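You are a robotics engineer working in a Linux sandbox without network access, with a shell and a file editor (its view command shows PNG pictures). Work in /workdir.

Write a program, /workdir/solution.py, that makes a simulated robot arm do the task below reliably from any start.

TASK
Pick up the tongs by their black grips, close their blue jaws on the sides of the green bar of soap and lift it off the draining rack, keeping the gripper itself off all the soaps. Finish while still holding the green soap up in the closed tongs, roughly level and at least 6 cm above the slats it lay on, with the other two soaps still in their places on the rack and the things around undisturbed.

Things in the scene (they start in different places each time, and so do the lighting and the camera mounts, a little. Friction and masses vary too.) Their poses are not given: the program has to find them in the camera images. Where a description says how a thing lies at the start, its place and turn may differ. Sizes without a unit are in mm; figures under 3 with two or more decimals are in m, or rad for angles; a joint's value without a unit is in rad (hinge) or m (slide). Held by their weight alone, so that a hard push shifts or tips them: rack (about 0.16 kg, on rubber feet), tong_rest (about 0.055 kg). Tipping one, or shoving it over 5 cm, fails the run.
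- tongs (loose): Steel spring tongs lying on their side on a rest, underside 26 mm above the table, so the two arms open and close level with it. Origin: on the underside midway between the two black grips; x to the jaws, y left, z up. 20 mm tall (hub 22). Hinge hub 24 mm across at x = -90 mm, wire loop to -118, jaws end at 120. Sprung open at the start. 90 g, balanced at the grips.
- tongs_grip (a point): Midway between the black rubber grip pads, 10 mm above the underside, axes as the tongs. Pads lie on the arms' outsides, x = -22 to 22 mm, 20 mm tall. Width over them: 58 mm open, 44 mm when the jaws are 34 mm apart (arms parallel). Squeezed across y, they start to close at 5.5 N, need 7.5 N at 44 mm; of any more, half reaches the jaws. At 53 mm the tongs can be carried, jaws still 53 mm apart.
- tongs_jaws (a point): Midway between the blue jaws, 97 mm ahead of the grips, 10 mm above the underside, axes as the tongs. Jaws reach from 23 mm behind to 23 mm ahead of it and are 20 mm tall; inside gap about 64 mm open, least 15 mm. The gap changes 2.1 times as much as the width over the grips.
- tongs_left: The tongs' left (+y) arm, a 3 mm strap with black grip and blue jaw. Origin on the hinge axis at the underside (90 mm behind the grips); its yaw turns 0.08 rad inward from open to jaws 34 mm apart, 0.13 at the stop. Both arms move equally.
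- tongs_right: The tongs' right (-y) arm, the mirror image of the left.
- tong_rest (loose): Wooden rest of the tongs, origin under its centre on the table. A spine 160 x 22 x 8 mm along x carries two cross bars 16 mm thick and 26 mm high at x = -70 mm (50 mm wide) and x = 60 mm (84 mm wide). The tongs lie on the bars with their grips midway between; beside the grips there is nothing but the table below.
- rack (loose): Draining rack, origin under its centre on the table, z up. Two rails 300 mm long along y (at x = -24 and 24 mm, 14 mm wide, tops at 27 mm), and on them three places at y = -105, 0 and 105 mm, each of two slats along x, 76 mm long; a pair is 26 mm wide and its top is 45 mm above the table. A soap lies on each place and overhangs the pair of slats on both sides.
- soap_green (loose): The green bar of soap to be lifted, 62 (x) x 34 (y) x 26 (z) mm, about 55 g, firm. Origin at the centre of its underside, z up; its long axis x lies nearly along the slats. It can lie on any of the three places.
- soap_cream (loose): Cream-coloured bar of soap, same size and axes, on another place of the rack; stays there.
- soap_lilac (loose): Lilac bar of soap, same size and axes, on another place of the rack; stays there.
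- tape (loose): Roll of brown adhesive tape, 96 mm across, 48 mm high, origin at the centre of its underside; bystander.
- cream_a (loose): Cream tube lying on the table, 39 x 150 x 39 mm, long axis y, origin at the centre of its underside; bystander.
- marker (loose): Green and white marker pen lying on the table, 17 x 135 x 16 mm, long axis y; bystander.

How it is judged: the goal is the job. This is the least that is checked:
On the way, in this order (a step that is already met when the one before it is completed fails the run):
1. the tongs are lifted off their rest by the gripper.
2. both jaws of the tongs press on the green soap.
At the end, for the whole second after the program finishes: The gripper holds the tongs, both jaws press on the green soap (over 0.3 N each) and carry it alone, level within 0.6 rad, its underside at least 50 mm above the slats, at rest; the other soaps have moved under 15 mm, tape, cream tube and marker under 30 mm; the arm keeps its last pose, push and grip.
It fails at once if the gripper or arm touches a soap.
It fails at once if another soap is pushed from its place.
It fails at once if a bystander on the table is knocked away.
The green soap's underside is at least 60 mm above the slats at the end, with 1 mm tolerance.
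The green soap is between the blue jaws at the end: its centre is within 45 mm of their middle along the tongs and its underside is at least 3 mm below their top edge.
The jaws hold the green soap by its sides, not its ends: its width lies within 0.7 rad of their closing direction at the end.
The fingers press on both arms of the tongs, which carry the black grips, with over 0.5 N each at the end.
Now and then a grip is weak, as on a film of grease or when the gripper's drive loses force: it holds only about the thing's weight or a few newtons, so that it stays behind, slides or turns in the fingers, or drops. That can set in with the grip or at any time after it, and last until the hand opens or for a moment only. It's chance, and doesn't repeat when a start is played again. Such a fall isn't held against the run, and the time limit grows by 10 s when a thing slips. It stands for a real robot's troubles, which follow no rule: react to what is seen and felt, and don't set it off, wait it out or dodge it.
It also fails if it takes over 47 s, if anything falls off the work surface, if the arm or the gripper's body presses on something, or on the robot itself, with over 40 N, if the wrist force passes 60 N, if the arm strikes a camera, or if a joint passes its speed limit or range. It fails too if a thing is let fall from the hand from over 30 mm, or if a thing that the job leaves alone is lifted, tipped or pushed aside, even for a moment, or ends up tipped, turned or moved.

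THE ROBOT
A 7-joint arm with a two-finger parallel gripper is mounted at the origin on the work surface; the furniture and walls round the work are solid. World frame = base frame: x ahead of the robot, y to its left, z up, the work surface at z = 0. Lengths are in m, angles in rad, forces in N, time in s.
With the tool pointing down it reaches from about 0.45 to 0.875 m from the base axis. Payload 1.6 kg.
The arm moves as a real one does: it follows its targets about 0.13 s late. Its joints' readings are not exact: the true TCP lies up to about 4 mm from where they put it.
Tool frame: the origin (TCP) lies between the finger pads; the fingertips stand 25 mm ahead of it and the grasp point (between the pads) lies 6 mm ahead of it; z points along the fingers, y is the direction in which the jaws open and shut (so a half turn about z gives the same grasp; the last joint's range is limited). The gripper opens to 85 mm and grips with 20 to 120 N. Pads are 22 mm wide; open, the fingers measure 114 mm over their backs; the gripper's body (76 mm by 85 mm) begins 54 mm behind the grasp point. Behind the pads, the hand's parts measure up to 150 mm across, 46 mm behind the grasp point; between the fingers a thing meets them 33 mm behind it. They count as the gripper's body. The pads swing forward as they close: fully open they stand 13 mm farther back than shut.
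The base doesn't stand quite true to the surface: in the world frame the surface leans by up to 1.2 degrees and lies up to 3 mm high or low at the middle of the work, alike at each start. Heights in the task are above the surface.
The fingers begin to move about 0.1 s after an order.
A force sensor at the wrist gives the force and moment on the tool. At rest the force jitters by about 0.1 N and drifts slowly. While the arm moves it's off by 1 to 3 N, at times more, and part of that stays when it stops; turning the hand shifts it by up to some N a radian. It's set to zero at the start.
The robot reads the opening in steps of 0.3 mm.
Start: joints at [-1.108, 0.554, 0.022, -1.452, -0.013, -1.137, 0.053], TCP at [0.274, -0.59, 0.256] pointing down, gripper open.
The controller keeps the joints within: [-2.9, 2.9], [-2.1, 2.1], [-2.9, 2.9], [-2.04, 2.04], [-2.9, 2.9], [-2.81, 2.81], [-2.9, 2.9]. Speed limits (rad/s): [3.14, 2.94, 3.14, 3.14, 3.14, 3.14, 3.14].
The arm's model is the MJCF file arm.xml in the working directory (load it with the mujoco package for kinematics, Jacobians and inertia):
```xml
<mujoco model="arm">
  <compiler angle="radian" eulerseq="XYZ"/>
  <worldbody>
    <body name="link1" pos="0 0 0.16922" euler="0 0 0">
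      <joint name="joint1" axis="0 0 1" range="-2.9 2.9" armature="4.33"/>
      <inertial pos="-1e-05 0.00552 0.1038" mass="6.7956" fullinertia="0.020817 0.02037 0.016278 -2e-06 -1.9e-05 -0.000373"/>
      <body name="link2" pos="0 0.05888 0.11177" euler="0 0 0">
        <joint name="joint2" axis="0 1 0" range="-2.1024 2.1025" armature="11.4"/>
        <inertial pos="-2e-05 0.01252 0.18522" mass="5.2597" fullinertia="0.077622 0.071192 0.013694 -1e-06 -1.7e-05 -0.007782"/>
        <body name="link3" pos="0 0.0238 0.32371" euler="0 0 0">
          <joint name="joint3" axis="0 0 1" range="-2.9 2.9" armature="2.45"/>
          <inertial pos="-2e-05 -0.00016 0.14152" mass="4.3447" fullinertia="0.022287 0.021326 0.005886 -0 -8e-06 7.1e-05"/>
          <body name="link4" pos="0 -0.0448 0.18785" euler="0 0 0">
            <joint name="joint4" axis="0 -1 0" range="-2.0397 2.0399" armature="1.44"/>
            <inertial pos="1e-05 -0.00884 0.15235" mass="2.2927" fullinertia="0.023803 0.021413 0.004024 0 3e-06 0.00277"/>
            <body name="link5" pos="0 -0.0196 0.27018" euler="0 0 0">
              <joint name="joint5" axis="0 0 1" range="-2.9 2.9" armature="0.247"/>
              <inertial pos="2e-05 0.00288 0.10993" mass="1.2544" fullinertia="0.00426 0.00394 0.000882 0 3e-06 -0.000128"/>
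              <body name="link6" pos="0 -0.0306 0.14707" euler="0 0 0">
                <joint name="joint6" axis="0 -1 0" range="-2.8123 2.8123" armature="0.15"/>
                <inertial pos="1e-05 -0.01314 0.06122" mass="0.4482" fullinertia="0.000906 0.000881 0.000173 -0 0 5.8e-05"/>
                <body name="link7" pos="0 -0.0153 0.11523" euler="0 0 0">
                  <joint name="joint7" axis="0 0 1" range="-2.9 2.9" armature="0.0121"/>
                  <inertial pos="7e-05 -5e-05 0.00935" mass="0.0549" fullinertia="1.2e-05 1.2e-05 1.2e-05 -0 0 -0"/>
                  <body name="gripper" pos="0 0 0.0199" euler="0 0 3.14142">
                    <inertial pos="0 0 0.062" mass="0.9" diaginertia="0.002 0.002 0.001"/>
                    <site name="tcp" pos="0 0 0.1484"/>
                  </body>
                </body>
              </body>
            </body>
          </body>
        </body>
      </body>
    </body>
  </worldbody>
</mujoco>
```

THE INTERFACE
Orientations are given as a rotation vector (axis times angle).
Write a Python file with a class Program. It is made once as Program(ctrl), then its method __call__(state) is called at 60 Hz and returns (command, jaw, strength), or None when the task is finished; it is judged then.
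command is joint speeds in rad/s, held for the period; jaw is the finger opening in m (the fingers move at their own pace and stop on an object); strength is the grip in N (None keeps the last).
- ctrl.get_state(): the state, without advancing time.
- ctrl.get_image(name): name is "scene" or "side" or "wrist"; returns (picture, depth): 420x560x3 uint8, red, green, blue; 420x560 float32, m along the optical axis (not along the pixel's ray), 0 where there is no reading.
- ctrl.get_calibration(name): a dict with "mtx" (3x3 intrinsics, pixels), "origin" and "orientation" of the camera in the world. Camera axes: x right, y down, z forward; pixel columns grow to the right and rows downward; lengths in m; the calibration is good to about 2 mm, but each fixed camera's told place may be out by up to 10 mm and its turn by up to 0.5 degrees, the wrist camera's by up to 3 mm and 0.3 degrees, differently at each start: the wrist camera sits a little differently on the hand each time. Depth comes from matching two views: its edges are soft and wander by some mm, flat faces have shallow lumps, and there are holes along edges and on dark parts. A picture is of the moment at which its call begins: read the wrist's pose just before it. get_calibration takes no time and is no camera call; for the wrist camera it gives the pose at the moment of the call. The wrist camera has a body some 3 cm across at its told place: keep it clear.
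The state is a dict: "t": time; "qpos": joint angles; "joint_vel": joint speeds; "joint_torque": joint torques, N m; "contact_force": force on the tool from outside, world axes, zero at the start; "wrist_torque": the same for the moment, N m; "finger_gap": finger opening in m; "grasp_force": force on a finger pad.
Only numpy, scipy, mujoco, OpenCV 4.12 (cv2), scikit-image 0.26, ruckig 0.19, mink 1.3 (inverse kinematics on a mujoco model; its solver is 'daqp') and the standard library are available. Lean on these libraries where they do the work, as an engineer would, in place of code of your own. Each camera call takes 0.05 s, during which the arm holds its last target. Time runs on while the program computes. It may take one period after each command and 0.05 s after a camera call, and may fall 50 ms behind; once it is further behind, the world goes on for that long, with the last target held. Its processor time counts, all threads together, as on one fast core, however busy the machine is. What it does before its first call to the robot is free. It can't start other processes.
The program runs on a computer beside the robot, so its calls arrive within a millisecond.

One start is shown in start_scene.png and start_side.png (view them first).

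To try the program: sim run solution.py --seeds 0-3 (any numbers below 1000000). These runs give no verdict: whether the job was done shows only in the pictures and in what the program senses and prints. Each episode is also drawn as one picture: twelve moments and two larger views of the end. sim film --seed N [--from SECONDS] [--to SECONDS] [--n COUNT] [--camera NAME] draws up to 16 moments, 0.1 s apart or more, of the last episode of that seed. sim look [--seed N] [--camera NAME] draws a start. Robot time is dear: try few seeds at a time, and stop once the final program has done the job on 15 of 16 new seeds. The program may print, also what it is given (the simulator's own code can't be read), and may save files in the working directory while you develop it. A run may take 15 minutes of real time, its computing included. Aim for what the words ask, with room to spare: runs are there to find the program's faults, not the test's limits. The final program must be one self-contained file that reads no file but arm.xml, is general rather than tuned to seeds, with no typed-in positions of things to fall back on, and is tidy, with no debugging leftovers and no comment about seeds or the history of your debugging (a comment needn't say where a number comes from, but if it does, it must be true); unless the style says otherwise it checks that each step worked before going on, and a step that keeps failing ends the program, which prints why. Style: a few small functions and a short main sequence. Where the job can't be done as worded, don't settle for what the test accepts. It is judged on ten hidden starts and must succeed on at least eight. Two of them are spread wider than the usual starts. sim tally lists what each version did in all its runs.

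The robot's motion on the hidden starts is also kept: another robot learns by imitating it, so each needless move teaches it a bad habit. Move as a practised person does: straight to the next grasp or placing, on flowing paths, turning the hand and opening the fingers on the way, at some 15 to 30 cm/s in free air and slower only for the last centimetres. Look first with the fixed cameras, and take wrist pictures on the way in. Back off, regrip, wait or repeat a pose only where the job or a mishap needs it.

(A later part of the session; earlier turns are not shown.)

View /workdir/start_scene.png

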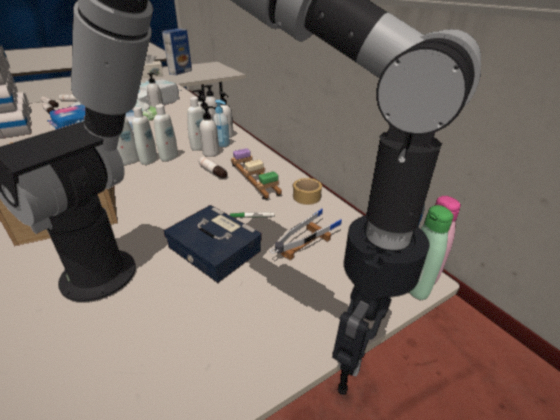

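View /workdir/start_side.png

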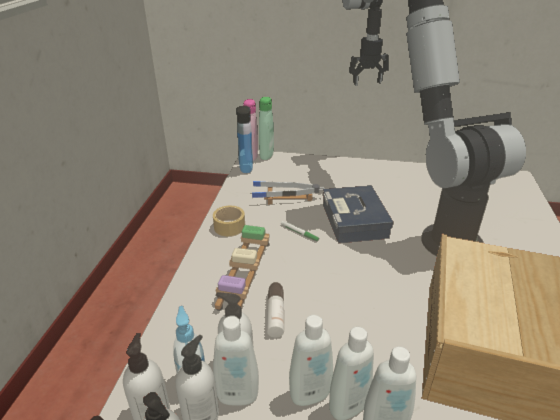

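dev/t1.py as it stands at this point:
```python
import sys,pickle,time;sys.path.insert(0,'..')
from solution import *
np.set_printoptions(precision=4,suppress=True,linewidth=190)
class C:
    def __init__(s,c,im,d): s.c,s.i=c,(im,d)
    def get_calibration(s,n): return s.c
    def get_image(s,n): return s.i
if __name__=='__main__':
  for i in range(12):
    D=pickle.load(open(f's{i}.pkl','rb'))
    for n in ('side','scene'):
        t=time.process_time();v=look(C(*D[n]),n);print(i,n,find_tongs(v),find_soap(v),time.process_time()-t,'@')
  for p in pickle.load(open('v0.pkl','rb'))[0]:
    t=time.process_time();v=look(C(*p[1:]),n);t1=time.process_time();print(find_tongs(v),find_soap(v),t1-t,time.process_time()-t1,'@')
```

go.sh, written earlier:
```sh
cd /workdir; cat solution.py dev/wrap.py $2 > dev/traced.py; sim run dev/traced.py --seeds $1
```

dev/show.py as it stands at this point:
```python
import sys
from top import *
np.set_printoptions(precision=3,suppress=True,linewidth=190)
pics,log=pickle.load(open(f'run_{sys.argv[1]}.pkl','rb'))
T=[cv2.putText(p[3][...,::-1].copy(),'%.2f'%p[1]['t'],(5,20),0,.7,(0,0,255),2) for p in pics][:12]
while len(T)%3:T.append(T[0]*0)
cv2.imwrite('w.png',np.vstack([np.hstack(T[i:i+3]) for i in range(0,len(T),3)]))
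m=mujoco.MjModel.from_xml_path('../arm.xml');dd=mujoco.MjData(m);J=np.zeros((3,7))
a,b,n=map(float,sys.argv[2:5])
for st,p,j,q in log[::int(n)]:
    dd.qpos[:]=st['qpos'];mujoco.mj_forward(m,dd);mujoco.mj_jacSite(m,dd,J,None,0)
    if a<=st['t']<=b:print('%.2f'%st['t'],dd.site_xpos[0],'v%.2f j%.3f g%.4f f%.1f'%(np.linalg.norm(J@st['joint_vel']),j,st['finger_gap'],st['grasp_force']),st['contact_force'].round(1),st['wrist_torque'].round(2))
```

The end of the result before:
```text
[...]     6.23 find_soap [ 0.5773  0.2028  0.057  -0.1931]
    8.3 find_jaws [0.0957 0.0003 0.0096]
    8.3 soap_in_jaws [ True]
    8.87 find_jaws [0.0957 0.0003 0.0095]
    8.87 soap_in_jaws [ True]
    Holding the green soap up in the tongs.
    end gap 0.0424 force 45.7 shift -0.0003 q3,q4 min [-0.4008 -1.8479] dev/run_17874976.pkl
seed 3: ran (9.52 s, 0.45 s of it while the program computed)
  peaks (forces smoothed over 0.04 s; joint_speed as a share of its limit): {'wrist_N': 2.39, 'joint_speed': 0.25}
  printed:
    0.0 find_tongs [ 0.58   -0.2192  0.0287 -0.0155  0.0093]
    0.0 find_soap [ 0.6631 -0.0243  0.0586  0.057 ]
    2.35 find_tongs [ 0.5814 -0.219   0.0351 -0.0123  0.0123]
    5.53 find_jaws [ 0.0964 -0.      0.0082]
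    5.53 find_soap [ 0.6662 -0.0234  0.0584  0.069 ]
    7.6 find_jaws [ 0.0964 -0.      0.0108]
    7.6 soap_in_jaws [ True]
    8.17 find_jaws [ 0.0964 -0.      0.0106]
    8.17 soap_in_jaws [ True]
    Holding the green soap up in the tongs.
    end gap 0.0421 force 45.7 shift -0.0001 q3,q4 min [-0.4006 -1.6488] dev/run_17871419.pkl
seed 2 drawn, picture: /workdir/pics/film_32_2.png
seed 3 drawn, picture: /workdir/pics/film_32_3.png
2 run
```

```bash
cd /workdir; sh dev/go.sh 14-25 > dev/b1.txt; grep -v -e drawn -e find_ -e soap_in dev/b1.txt | sed 's/(forces smoothed.*limit)//'
```

```text
seed 14: ran (10.04 s, 0.24 s of it while the program computed)
  peaks : {'wrist_N': 2.47, 'joint_speed': 0.26}
  printed:
    Holding the green soap up in the tongs.
    end gap 0.0424 force 45.7 shift -0.0007 q3,q4 min [-0.401  -1.8075] dev/run_18189935.pkl
seed 15: ran (10.45 s, 0.27 s of it while the program computed)
  peaks : {'wrist_N': 2.28, 'joint_speed': 0.31}
  printed:
    Holding the green soap up in the tongs.
    end gap 0.0421 force 45.7 shift 0.0027 q3,q4 min [-0.4007 -1.7842] dev/run_18194876.pkl
seed 16: ran (9.72 s, 0.12 s of it while the program computed)
  peaks : {'wrist_N': 2.37, 'joint_speed': 0.25}
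  printed:
    Holding the green soap up in the tongs.
    end gap 0.0421 force 45.7 shift 0.0006 q3,q4 min [-0.4009 -1.9089] dev/run_18188259.pkl
seed 17: ran (8.95 s, 0.17 s of it while the program computed)
  peaks : {'wrist_N': 2.43, 'joint_speed': 0.25}
  printed:
    Holding the green soap up in the tongs.
    end gap 0.0421 force 45.7 shift 0.0006 q3,q4 min [-0.401  -1.8411] dev/run_18186221.pkl
seed 18: ran (9.34 s, 0.34 s of it while the program computed)
  peaks : {'wrist_N': 2.34, 'joint_speed': 0.26}
  printed:
    Holding the green soap up in the tongs.
    end gap 0.0424 force 45.7 shift -0.0004 q3,q4 min [-0.4011 -1.865 ] dev/run_18214827.pkl
seed 19: ran (10.12 s, 0.41 s of it while the program computed)
  peaks : {'wrist_N': 2.37, 'joint_speed': 0.24}
  printed:
    Holding the green soap up in the tongs.
    end gap 0.0421 force 45.6 shift 0.0016 q3,q4 min [-0.4011 -1.8724] dev/run_18218074.pkl
seed 20: ran (9.73 s, 0.2 s of it while the program computed)
  peaks : {'wrist_N': 2.23, 'joint_speed': 0.26}
  printed:
    Holding the green soap up in the tongs.
    end gap 0.0424 force 45.7 shift -0.0001 q3,q4 min [-0.4008 -1.766 ] dev/run_18215589.pkl
seed 21: ran (9.64 s, 0.31 s of it while the program computed)
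  peaks : {'wrist_N': 2.22, 'joint_speed': 0.25}
  printed:
    Holding the green soap up in the tongs.
    end gap 0.0421 force 45.7 shift 0.0 q3,q4 min [-0.4009 -2.0004] dev/run_18221242.pkl
seed 22: ran (9.71 s, 0.07 s of it while the program computed)
  peaks : {'wrist_N': 2.36, 'joint_speed': 0.26}
  printed:
    Holding the green soap up in the tongs.
    end gap 0.0424 force 45.7 shift -0.0003 q3,q4 min [-0.4007 -1.6892] dev/run_18241241.pkl
seed 23: ran (9.66 s, 0.11 s of it while the program computed)
  peaks : {'wrist_N': 2.39, 'joint_speed': 0.26}
  printed:
    Holding the green soap up in the tongs.
    end gap 0.0421 force 45.7 shift -0.0002 q3,q4 min [-0.4645 -2.0242] dev/run_18242636.pkl
seed 24: ran (9.71 s, 0.11 s of it while the program computed)
  peaks : {'wrist_N': 2.31, 'joint_speed': 0.34}
  printed:
    Holding the green soap up in the tongs.
    end gap 0.0421 force 45.7 shift 0.0023 q3,q4 min [-0.4092 -2.0218] dev/run_18245040.pkl
seed 25: ran (9.65 s, 0.25 s of it while the program computed)
  peaks : {'wrist_N': 2.3, 'joint_speed': 0.26}
  printed:
    Holding the green soap up in the tongs.
    end gap 0.0421 force 45.7 shift 0.0019 q3,q4 min [-0.4011 -1.8435] dev/run_18248018.pkl
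12 run
```

```bash
cd /workdir/dev; mk(){ cat > f$1.py <<E

def _fault(s,st,r):
    v,j,f=r; z=s.arm.pose[2]; t=st['t']; t0=getattr(s,'t0',None)
    if t0 is None and ($2): s.t0=t0=t
    if t0 is not None and j>0.065: s.over=True
    if t0 is not None and t<t0+$4 and not getattr(s,'over',0): j=max(j,$3)
    return v,j,f
Program.fault=_fault
E
}
mk A "s.put_back is not None" 0.061 99
mk B "s.put_back is not None and np.linalg.norm((s.arm.pose-s.put_back)[:2])>0.17" 0.062 0.5
mk C "j<0.035 and z>s.pinch[2]+0.05" 0.053 0.3
mk D "j<0.052" 0.054 99
for x in "14 A" "15-17 B" "18-19 C" "20 D"; do set -- $x; echo == $2; sh go.sh $1 dev/f$2.py | grep -v -e soap_in -e printed| sed 's/(forces smoothed.*limit)//'; done
```

```text
== A
seed 14: ran (12.92 s, 0.3 s of it while the program computed)
  peaks : {'wrist_N': 2.46, 'joint_speed': 0.26}
    0.0 find_tongs [ 0.495  -0.2343  0.0289  0.0385  0.0324]
    0.0 find_soap [0.6748 0.2283 0.0576 0.2744]
    1.82 find_tongs [ 0.4823 -0.2328  0.0349  0.0384  0.01  ]
    3.7 s: the tongs have slipped from the fingers
    4.33 find_tongs [ 0.4838 -0.2335  0.0351  0.0379  0.0119]
    4.33 find_soap None
    4.33 find_soap [0.6739 0.2322 0.0576 0.282 ]
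    4.33 find_tongs [ 0.4836 -0.2328  0.0351  0.0382  0.0113]
    8.93 find_jaws [ 0.094  -0.0001  0.0079]
    8.93 find_soap [0.6663 0.2297 0.0567 0.167 ]
    11.0 find_jaws [ 0.0941 -0.0001  0.0105]
    11.57 find_jaws [ 0.0942 -0.0002  0.0103]
    Holding the green soap up in the tongs.
    end gap 0.0421 force 45.7 shift -0.0007 q3,q4 min [-0.401  -1.8083] dev/run_18331644.pkl
seed 14 drawn, picture: /workdir/pics/film_45_14.png
1 run
== B
seed 15: stopped at 8.34 s: the force at the wrist passed 60 N (8.34 s, 0.47 s of it while the program computed)
  peaks : {'wrist_N': 61.04, 'joint_speed': 0.42}
    0.0 find_tongs [ 0.5641 -0.2384  0.0285  0.6458  0.0234]
    0.0 find_soap [ 0.576   0.245   0.057  -0.3714]
    2.09 find_tongs [ 0.567  -0.2442  0.0355  0.6567  0.0198]
    5.3 s: the tongs have slipped from the fingers
    6.06 find_tongs [ 0.5039  0.0865  0.0222 -0.288   0.0358]
    6.06 find_soap None
    6.06 find_soap [ 0.5742  0.2463  0.0575 -0.2444]
    6.97 find_tongs [ 0.5119  0.0778  0.033  -0.3    -0.0892]
seed 16: ran (29.77 s, 1.06 s of it while the program computed)
  peaks : {'wrist_N': 19.52, 'joint_speed': 0.69}
    0.0 find_tongs [ 0.4904 -0.2591  0.0285  0.0897  0.0197]
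    0.0 find_soap [ 0.5649  0.1424  0.0568 -0.2763]
    1.73 find_tongs [ 0.4795 -0.2541  0.0362  0.0834  0.0163]
    4.9 s: the tongs have slipped from the fingers
    5.67 find_tongs [ 0.4475 -0.0451  0.0274 -0.2804 -0.1301]
    5.67 find_soap None
    5.67 find_soap [ 0.5673  0.1427  0.0579 -0.0715]
    6.17 find_tongs [ 0.4462 -0.0451  0.0269 -0.2752 -0.1347]
    9.4 find_jaws [ 0.0924  0.0003 -0.0181]
    9.4 find_soap [ 0.5611  0.1414  0.0596 -0.0936]
    9.4 s: the tongs have shifted
    13.08 find_tongs [ 0.4506 -0.0447  0.0227 -0.23    0.0011]
    13.08 find_soap None
    13.08 find_soap [ 0.5672  0.1365  0.0566 -0.1535]
    13.08 find_tongs [ 0.4484 -0.0471  0.0273 -0.258  -0.1337]
    16.82 find_jaws [ 0.0888  0.0001 -0.0183]
    16.82 find_soap [ 0.5613  0.1416  0.0596 -0.0176]
    16.8 s: the tongs have shifted
    20.52 find_tongs [ 0.4483 -0.047   0.0273 -0.2529 -0.1261]
    20.52 find_soap None
    20.52 find_soap [ 0.5657  0.1399  0.0586 -0.1599]
    20.52 find_tongs [ 0.451  -0.0468  0.0227 -0.2307  0.0002]
    24.29 find_jaws [ 0.0989  0.0023 -0.0184]
    24.29 find_soap [ 0.5612  0.1418  0.0596 -0.0175]
    24.3 s: the tongs have shifted
    28.02 find_tongs [ 0.4524 -0.0468  0.0227 -0.2375 -0.0041]
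    28.02 find_soap None
    28.02 find_soap [ 0.5674  0.1361  0.0568 -0.1762]
    Giving up: 4 attempts have failed
    end gap 0.0749 force 0.0 shift 0.0006 q3,q4 min [-0.8811 -2.0247] dev/run_18427220.pkl
seed 17: ran (13.02 s, 0.34 s of it while the program computed)
  peaks : {'wrist_N': 2.46, 'joint_speed': 0.26}
    0.0 find_tongs [ 0.4331 -0.2866  0.0295 -0.0392  0.0336]
    0.0 find_soap [ 0.619  -0.063   0.0567 -0.1186]
    1.57 find_tongs [ 0.4367 -0.2842  0.037  -0.0465  0.0161]
    4.7 s: the tongs have slipped from the fingers
    5.32 find_tongs [ 0.4692 -0.1578  0.0229 -0.5484  0.0264]
    5.32 find_soap [ 0.6245 -0.0613  0.0596 -0.0504]
    6.06 find_tongs [ 0.4794 -0.1648  0.0228 -0.5591  0.0219]
    9.06 find_jaws [0.0972 0.0002 0.0187]
    9.06 find_soap [ 0.6245 -0.0675  0.0595 -0.0603]
    11.11 find_jaws [0.0971 0.0001 0.0217]
    11.68 find_jaws [0.0971 0.0001 0.0216]
    Holding the green soap up in the tongs.
    end gap 0.0414 force 45.6 shift 0.0006 q3,q4 min [-0.4013 -1.8758] dev/run_18374131.pkl
seed 15 drawn, picture: /workdir/pics/film_48_15.png
seed 16 drawn, picture: /workdir/pics/film_48_16.png
seed 17 drawn, picture: /workdir/pics/film_48_17.png
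3 run
== C
seed 18: ran (19.97 s, 0.38 s of it while the program computed)
  peaks : {'wrist_N': 3.87, 'joint_speed': 0.26}
    0.0 find_tongs [ 0.4297 -0.2728  0.0289 -0.1495  0.0001]
    0.0 find_soap [ 0.6331 -0.016   0.0566 -0.1281]
    1.66 find_tongs [ 0.4292 -0.2824  0.0373 -0.1397  0.0142]
    5.21 find_jaws [0.094  0.0028 0.0077]
    5.21 find_soap [ 0.6341 -0.026   0.0594 -0.2151]
    7.26 find_jaws [0.0939 0.0036 0.0101]
    7.6 s: the fingers fail to squeeze the tongs
    11.97 find_tongs [ 0.4289 -0.2828  0.0375 -0.1682  0.0117]
    11.97 find_soap None
    11.97 find_soap [0.6354 0.0249 0.0396 0.32  ]
    11.97 find_tongs [ 0.4295 -0.2824  0.0377 -0.1709  0.0125]
    16.01 find_jaws [ 0.0932 -0.0002  0.0081]
    16.01 find_soap [0.6356 0.016  0.0413 0.0893]
    18.06 find_jaws [ 0.0923 -0.0007  0.0035]
    18.62 find_jaws [ 0.0922 -0.0006  0.0034]
    Holding the green soap up in the tongs.
    end gap 0.0421 force 45.6 shift -0.0004 q3,q4 min [-0.4011 -1.8639] dev/run_18486384.pkl
seed 19: ran (21.65 s, 0.67 s of it while the program computed)
  peaks : {'wrist_N': 2.38, 'joint_speed': 0.25}
    0.0 find_tongs [ 0.4917 -0.1728  0.0306  0.1721  0.04  ]
    0.0 find_soap [ 0.617   0.1791  0.0582 -0.1661]
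    2.16 find_tongs [ 0.4768 -0.175   0.035   0.1598  0.0106]
    6.01 find_jaws [0.0947 0.0001 0.0077]
    6.01 find_soap [ 0.6069  0.18    0.0576 -0.1802]
    8.07 find_jaws [ 0.0946 -0.      0.0102]
    8.4 s: the fingers fail to squeeze the tongs
    13.09 find_tongs [ 0.4769 -0.1736  0.035   0.16    0.0092]
    13.09 find_soap None
    13.09 find_soap [ 0.6085  0.1924  0.0581 -0.2769]
    13.09 find_tongs [ 0.4772 -0.175   0.0351  0.1578  0.0126]
    17.68 find_jaws [ 0.094  -0.0001  0.0079]
    17.68 find_soap [ 0.5973  0.1905  0.0577 -0.1373]
    19.73 find_jaws [ 0.0939 -0.0002  0.0104]
    20.3 find_jaws [ 0.0939 -0.0002  0.0103]
    Holding the green soap up in the tongs.
    end gap 0.0421 force 45.7 shift 0.0016 q3,q4 min [-0.4012 -1.8829] dev/run_18487950.pkl
seed 18 drawn, picture: /workdir/pics/film_50_18.png
seed 19 drawn, picture: /workdir/pics/film_50_19.png
2 run
== D
seed 20: ran (21.72 s, 0.47 s of it while the program computed)
  peaks : {'wrist_N': 3.12, 'joint_speed': 0.26}
    0.0 find_tongs [ 0.4597 -0.3766  0.0288 -0.1767  0.0389]
    0.0 find_soap [0.6907 0.1309 0.0589 0.0661]
    1.47 find_tongs [ 0.4415 -0.3711  0.0357 -0.1844  0.0132]
    5.83 find_jaws [0.0958 0.     0.008 ]
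    5.83 find_soap [0.6846 0.1295 0.057  0.057 ]
    7.5 s: the fingers fail to squeeze the tongs
    12.9 find_tongs [ 0.4417 -0.371   0.0362 -0.1852  0.0147]
    12.9 find_soap None
    12.9 find_soap [0.6894 0.1309 0.0586 0.0208]
    12.9 find_tongs [ 0.4417 -0.371   0.0359 -0.1843  0.0167]
    17.76 find_jaws [ 0.0953 -0.0001  0.0076]
    17.76 find_soap [0.6846 0.1295 0.057  0.0572]
    19.81 find_jaws [0.0952 0.0001 0.01  ]
    20.38 find_jaws [0.0952 0.0001 0.01  ]
    Holding the green soap up in the tongs.
    end gap 0.0421 force 45.7 shift -0.0001 q3,q4 min [-0.4008 -1.77  ] dev/run_18542823.pkl
seed 20 drawn, picture: /workdir/pics/film_51_20.png
1 run
```

View /workdir/pics/film_48_15.png

```bash
cd /workdir/dev; python show.py 18427220 6 10 8
```

View /workdir/dev/w.png

View /workdir/pics/film_50_18.png

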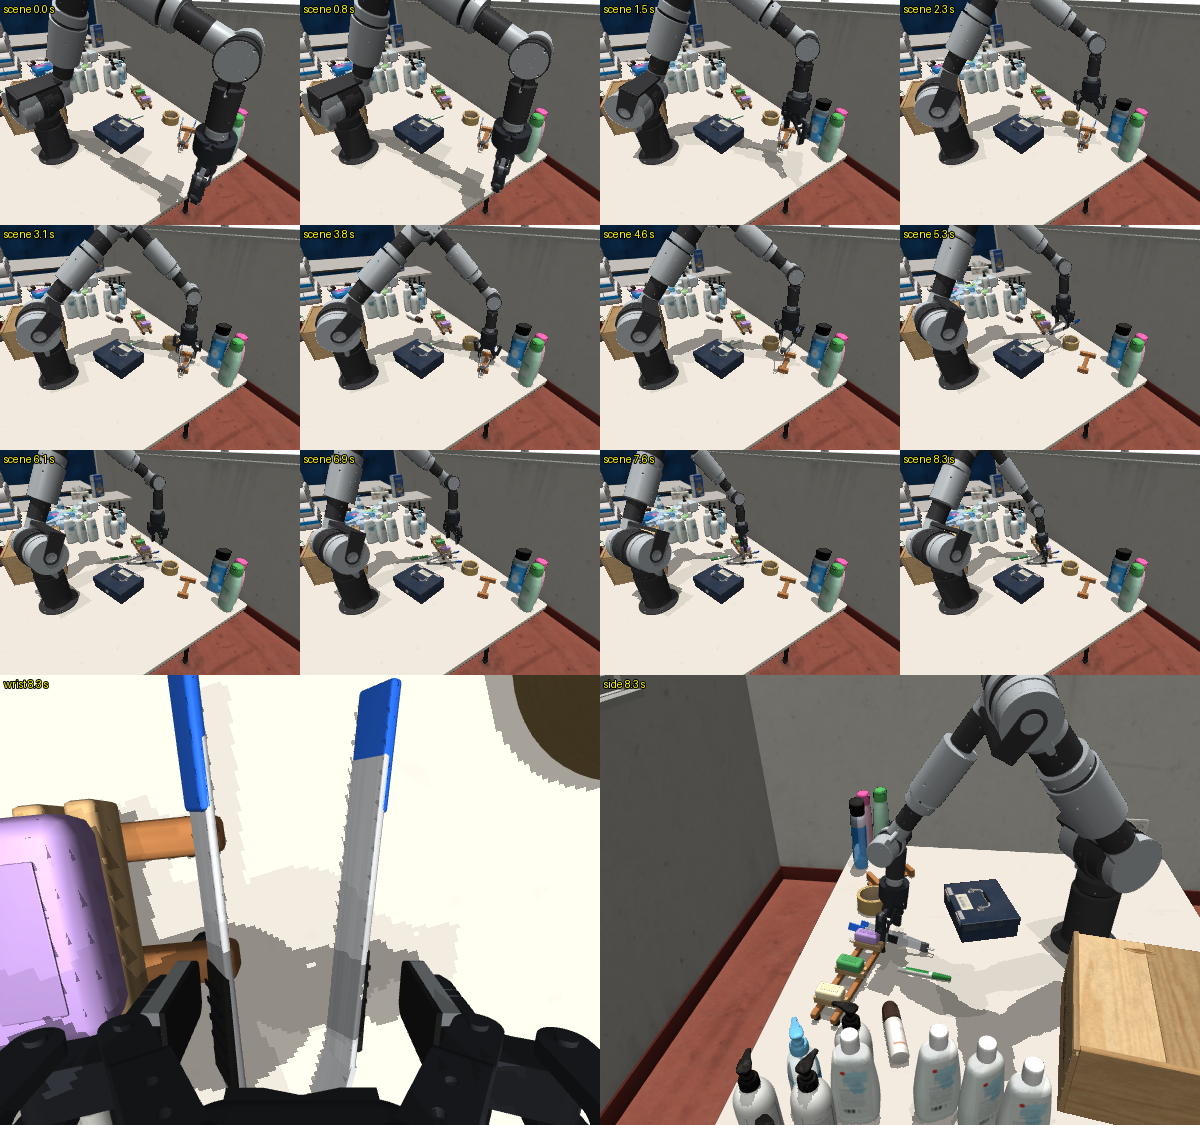

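```text
6.02 [ 0.483 -0.039  0.195] v0.00 j0.085 g0.0531 f0.0 [ 2.6  1.8 -0.5] [ 0.08 -0.12  0.01]
6.15 [ 0.483 -0.042  0.197] v0.05 j0.085 g0.0635 f0.0 [1.4 1.2 0. ] [ 0.05 -0.09  0.01]
6.33 [ 0.475 -0.045  0.197] v0.08 j0.075 g0.0835 f0.0 [4.1 1.2 1.6] [ 0.05 -0.14  0.02]
6.47 [ 0.465 -0.046  0.183] v0.17 j0.075 g0.0749 f0.0 [ 3.3 -0.7  1.2] [ 0.02 -0.06  0.01]
6.60 [ 0.459 -0.044  0.156] v0.26 j0.075 g0.0749 f0.0 [ 1.9 -1.6  0.1] [ 0.03 -0.05  0.02]
6.73 [ 0.454 -0.044  0.119] v0.28 j0.075 g0.0749 f0.0 [ 0.4  1.8 -0.4] [ 0.03 -0.04  0.02]
6.87 [ 0.449 -0.044  0.088] v0.18 j0.075 g0.0749 f0.0 [ 3.6  0.7 -0.9] [ 0.04 -0.03  0.02]
7.00 [ 0.445 -0.047  0.07 ] v0.11 j0.075 g0.0749 f0.0 [ 2.6  0.5 -0.3] [0.01 0.01 0.01]
7.13 [ 0.446 -0.045  0.059] v0.07 j0.075 g0.0749 f0.0 [2.1 1.9 0.1] [ 0.06 -0.02  0.03]
7.27 [ 0.447 -0.043  0.05 ] v0.07 j0.075 g0.0749 f0.0 [1.9 0.5 0.2] [ 0.05 -0.01  0.02]
7.40 [ 0.447 -0.044  0.039] v0.07 j0.075 g0.0749 f0.0 [2.7 0.4 0.5] [ 0.06 -0.    0.02]
7.53 [ 0.446 -0.044  0.033] v0.01 j0.066 g0.0740 f0.0 [1.5 0.2 0.1] [ 0.04 -0.    0.02]
7.67 [ 0.446 -0.044  0.034] v0.01 j0.058 g0.0651 f2.0 [2.1 2.2 3.9] [ 0.35 -0.04  0.06]
7.80 [ 0.447 -0.044  0.035] v0.01 j0.053 g0.0580 f8.3 [1.4 1.7 6.5] [ 0.41 -0.06  0.06]
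7.93 [ 0.447 -0.044  0.037] v0.01 j0.053 g0.0534 f9.2 [3.2 3.1 2.9] [ 0.54 -0.18  0.25]
8.07 [ 0.446 -0.046  0.037] v0.03 j0.053 g0.0531 f7.6 [ 3.4  2.1 -0.5] [ 0.32 -0.14  0.2 ]
8.20 [ 0.444 -0.046  0.043] v0.11 j0.053 g0.0531 f6.5 [ 6.2  0.7 -1.4] [ 0.22 -0.62 -0.1 ]
8.33 [ 0.445 -0.045  0.066] v0.23 j0.053 g0.0531 f6.5 [ 2.4  2.4 -1.7] [ 0.2  -0.55 -0.11]
8.47 [ 0.445 -0.045  0.101] v0.27 j0.053 g0.0531 f5.8 [ 1.1  0.7 -2.1] [ 0.05 -0.11  0.01]
8.60 [ 0.447 -0.043  0.134] v0.21 j0.053 g0.0531 f5.8 [2.4 1.6 1.5] [ 0.01 -0.07  0.  ]
8.73 [ 0.452 -0.034  0.153] v0.13 j0.053 g0.0531 f5.8 [ 3.  -0.4 -1.1] [-0.04 -0.07  0.01]
8.87 [ 0.457 -0.011  0.157] v0.24 j0.053 g0.0531 f5.8 [ 4.4 -0.9 -0.8] [-0.02 -0.06  0.01]
9.00 [0.462 0.023 0.157] v0.27 j0.053 g0.0531 f5.8 [ 3.9  2.7 -1.1] [ 0.05 -0.07  0.02]
9.13 [0.467 0.059 0.157] v0.27 j0.053 g0.0531 f5.8 [2.2 3.  0.7] [ 0.05 -0.06  0.01]
9.27 [0.473 0.095 0.157] v0.27 j0.053 g0.0531 f5.8 [ 1.9  0.2 -2.1] [ 0.06 -0.09  0.03]
9.40 [0.478 0.126 0.156] v0.19 j0.053 g0.0531 f5.8 [ 1.6  1.7 -2.4] [ 0.11 -0.09  0.02]
9.58 [0.484 0.145 0.156] v0.04 j0.053 g0.0531 f5.8 [ 2.4  2.  -0.7] [ 0.09 -0.08  0.01]
9.72 [0.485 0.147 0.159] v0.06 j0.053 g0.0531 f5.8 [ 2.   2.3 -2.4] [ 0.08 -0.1   0.02]
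9.85 [0.484 0.146 0.174] v0.16 j0.053 g0.0531 f5.8 [ 3.7  0.7 -1.8] [ 0.06 -0.1   0.02]
9.98 [0.485 0.146 0.194] v0.11 j0.053 g0.0531 f5.8 [ 3.3  3.  -0.7] [ 0.08 -0.13  0.02]
```

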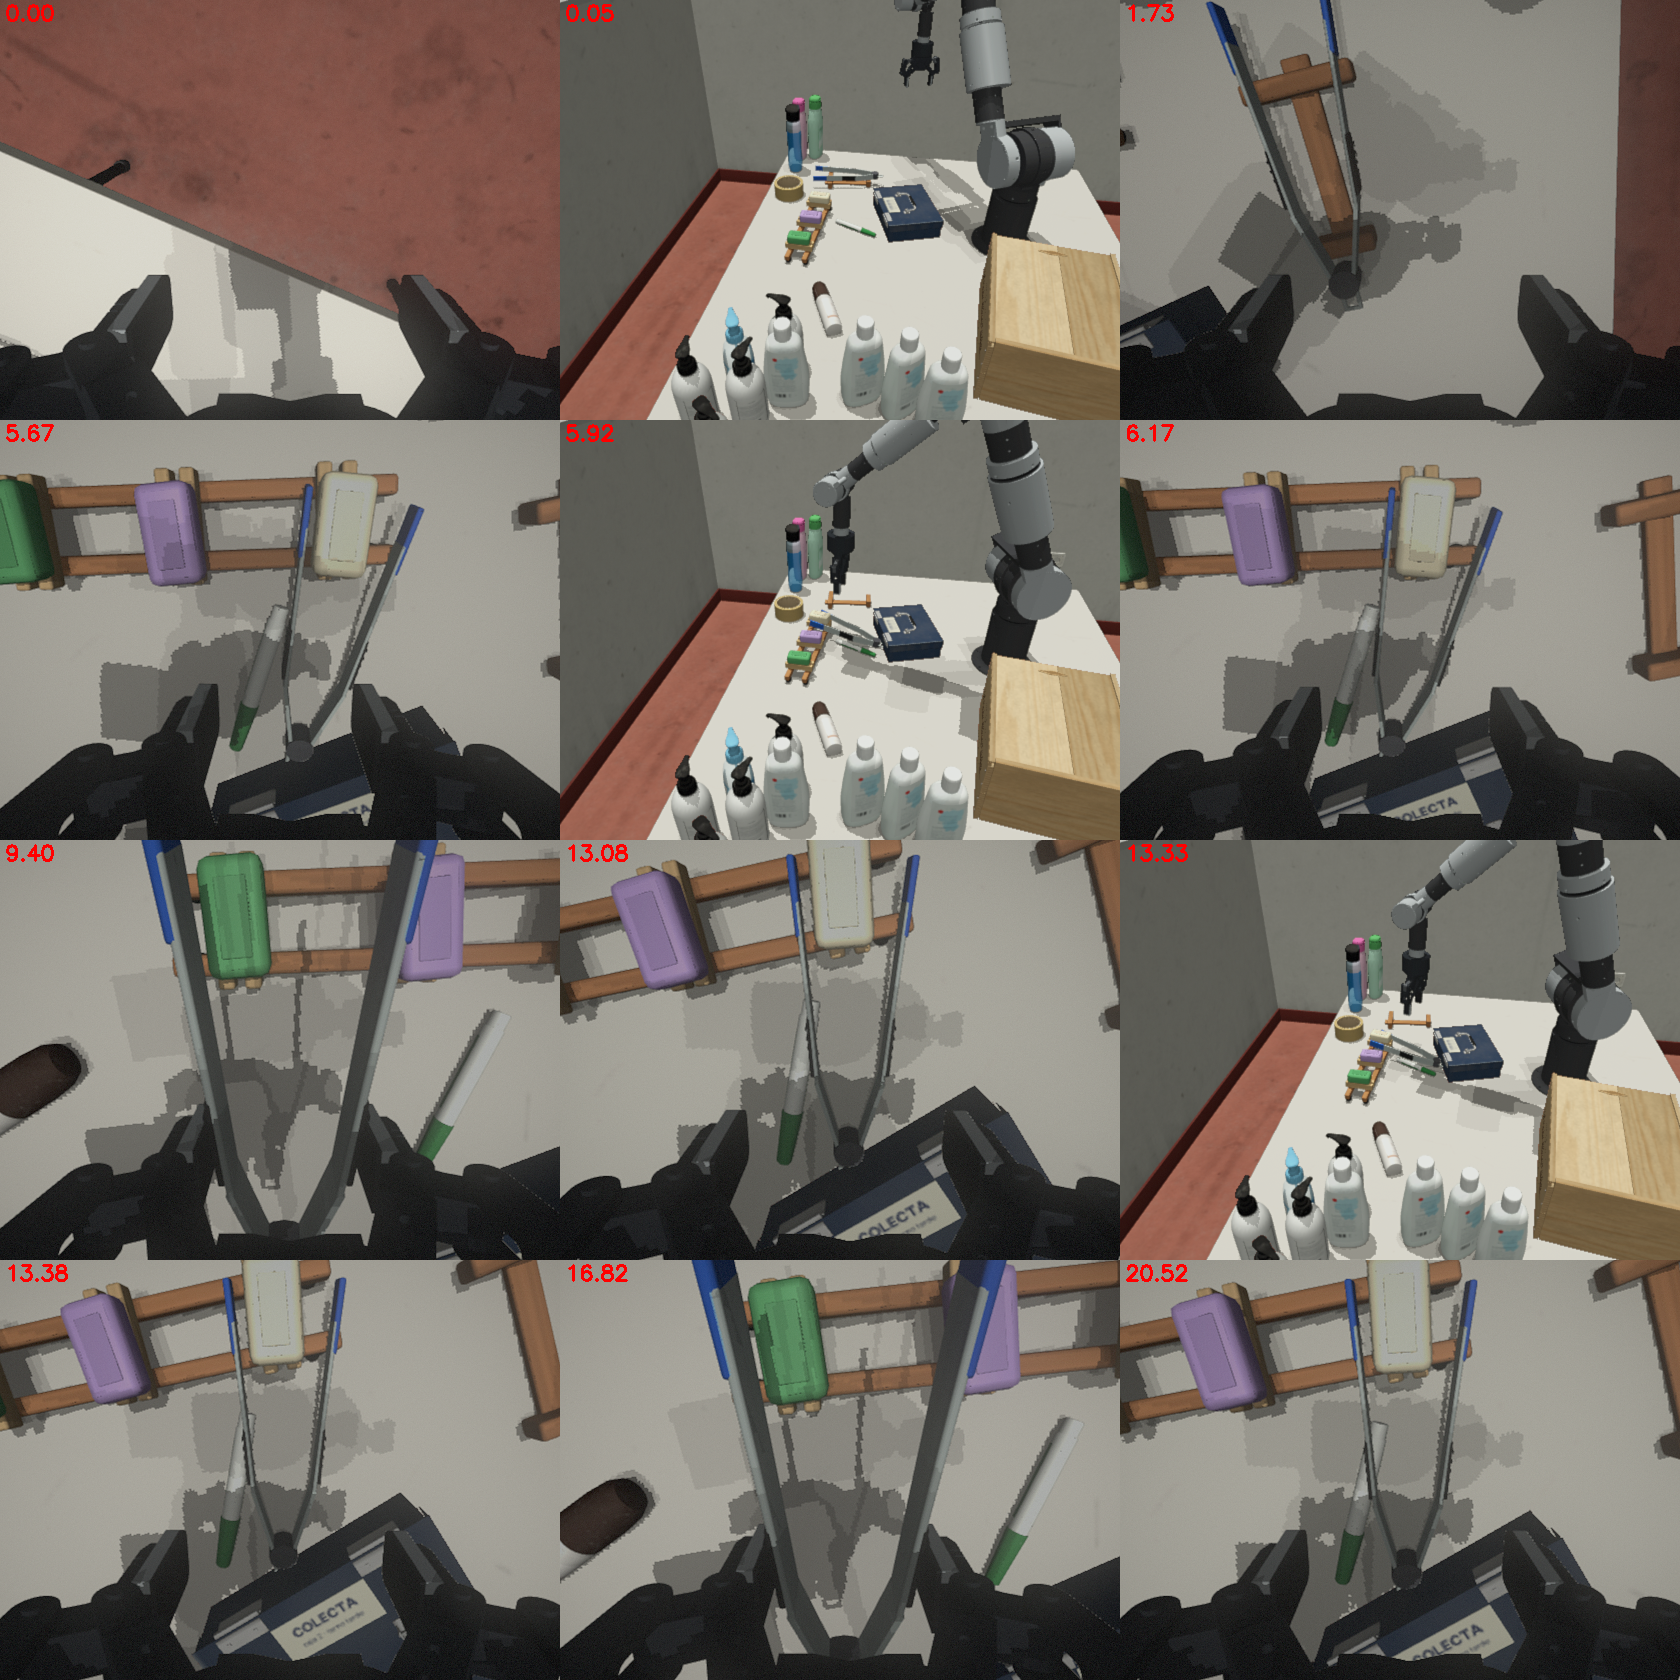

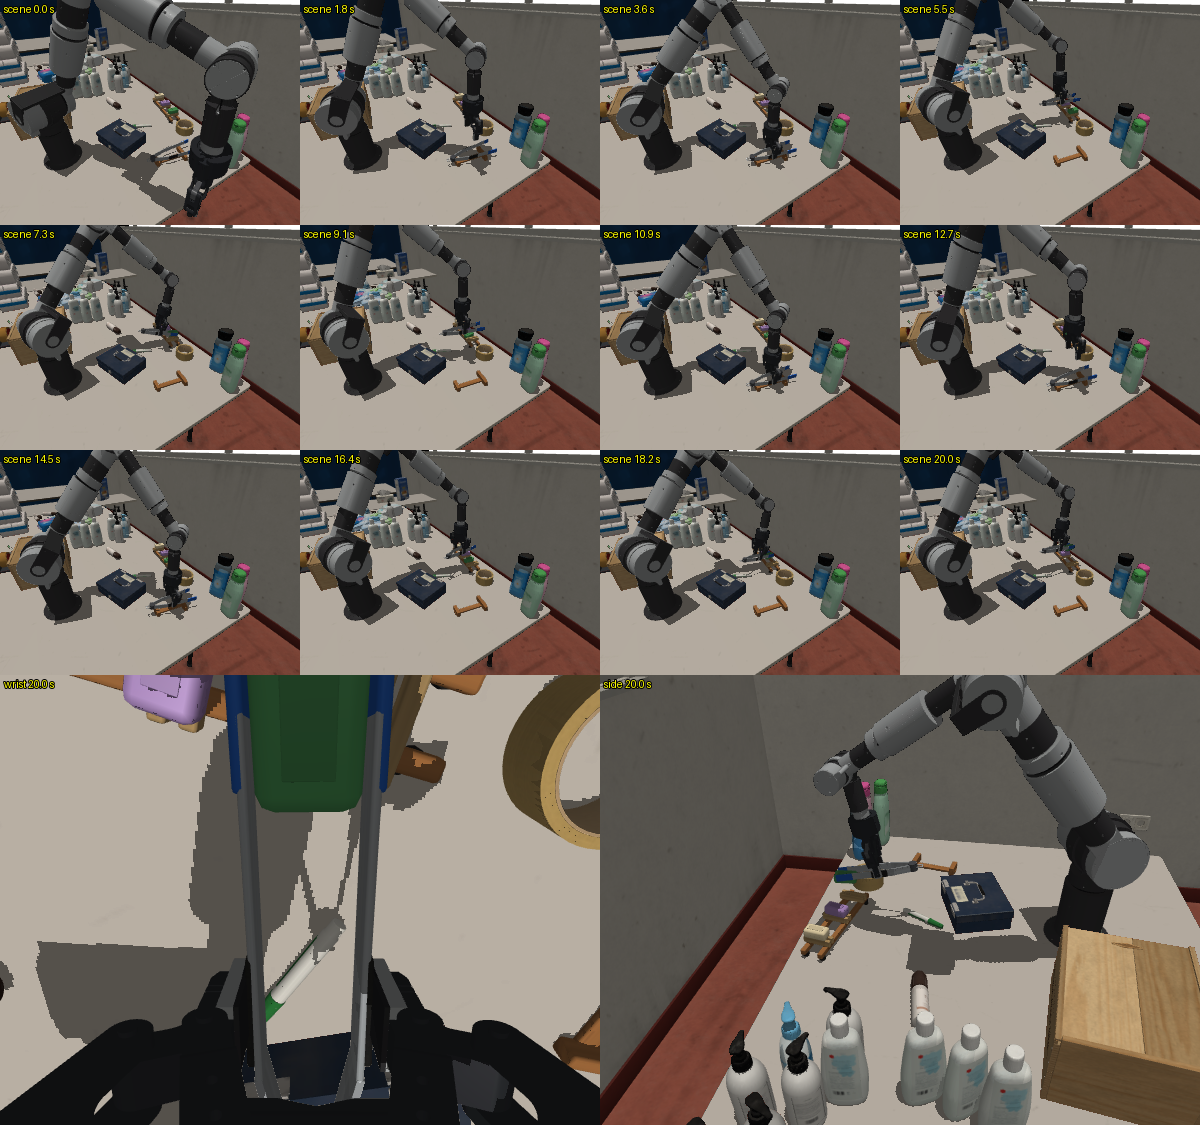

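```bash
cd /workdir/dev; cat > marg.py <<'E'
import re,solution_path
E
cat > marg.py <<'E'
from t1 import *
import re,solution as S
sc=[];mt=S.match_tongs
def m2(*a): r=mt(*a);sc.append(round(r[0],2));return r
S.match_tongs=m2
model=mujoco.MjModel.from_xml_path('../arm.xml');T=[];E=[]
for f in re.findall(r'dev/(run_\d+.pkl)',open(sys.argv[1]).read()):
    pics,log=pickle.load(open(f,'rb'));arm=Arm(model,log[0][0]['qpos']);sc.clear()
    W=[p for p in pics if p[0]=='wrist'];V=lambda p:look(C(*p[2:]),p[0])
    t=find_tongs(V(pics[1]),ON_REST);t2=find_tongs(V(W[1]),ON_REST,t[1])
    s=find_soap(V(W[2]));pl,ax=arm.tool(W[2][1]['qpos'])
    v=V(W[-1]);g=coloured(v,GREEN)&(v.height>.09);g=cv2.erode(g.astype(np.uint8),np.ones((25,25)))>0;p=v.points[g];w=np.linalg.lstsq(np.c_[p[:,:2]-p[:,:2].mean(0),np.ones(len(p))],p[:,2])[0]
    print(f,sc,'soap in tool',(s[0]-pl)@ax,'Fmax %.1f'%max(np.linalg.norm(l[0]['contact_force']) for l in log),'lift %.3f tilt %.3f'%(w[2]-s[0][2]-.013,np.hypot(*w[:2])))
    T+= [cv2.resize(W[k][3][...,::-1],None,fx=.55,fy=.55) for k in (1,2)]
while len(T)%6:T.append(T[0]*0)
cv2.imwrite('w.png',np.vstack([np.hstack(T[i:i+6]) for i in range(0,len(T),6)]))
E
python marg.py b1.txt
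```

View /workdir/dev/w.png

```text
run_18189935.pkl [0.74, 0.98] soap in tool [ 0.0883 -0.0211  0.1   ] Fmax 4.4 lift 0.086 tilt 0.007
run_18194876.pkl [0.72, 0.83] soap in tool [ 0.0727 -0.0142  0.0995] Fmax 5.8 lift 0.084 tilt 0.010
run_18188259.pkl [0.63, 0.96] soap in tool [ 0.0716 -0.0235  0.0983] Fmax 6.4 lift 0.086 tilt 0.007
run_18186221.pkl [0.71, 0.97] soap in tool [ 0.0974 -0.0235  0.0989] Fmax 4.7 lift 0.085 tilt 0.005
run_18214827.pkl [0.73, 0.99] soap in tool [ 0.0942 -0.0112  0.0994] Fmax 5.1 lift 0.086 tilt 0.003
run_18218074.pkl [0.74, 0.95] soap in tool [ 0.0747 -0.0189  0.1004] Fmax 4.6 lift 0.086 tilt 0.005
run_18215589.pkl [0.68, 0.99] soap in tool [ 0.0881 -0.0189  0.0999] Fmax 7.4 lift 0.086 tilt 0.001
run_18221242.pkl [0.74, 0.98] soap in tool [ 0.0804 -0.0237  0.0964] Fmax 4.5 lift 0.085 tilt 0.004
run_18241241.pkl [0.75, 0.95] soap in tool [ 0.0844 -0.0248  0.1004] Fmax 4.3 lift 0.086 tilt 0.003
run_18242636.pkl [0.75, 0.99] soap in tool [ 0.077  -0.0182  0.096 ] Fmax 6.9 lift 0.086 tilt 0.008
run_18245040.pkl [0.67, 0.97] soap in tool [ 0.0834 -0.0253  0.1003] Fmax 4.7 lift 0.085 tilt 0.005
run_18248018.pkl [0.73, 0.99] soap in tool [ 0.0975 -0.0219  0.0992] Fmax 4.3 lift 0.086 tilt 0.005
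```

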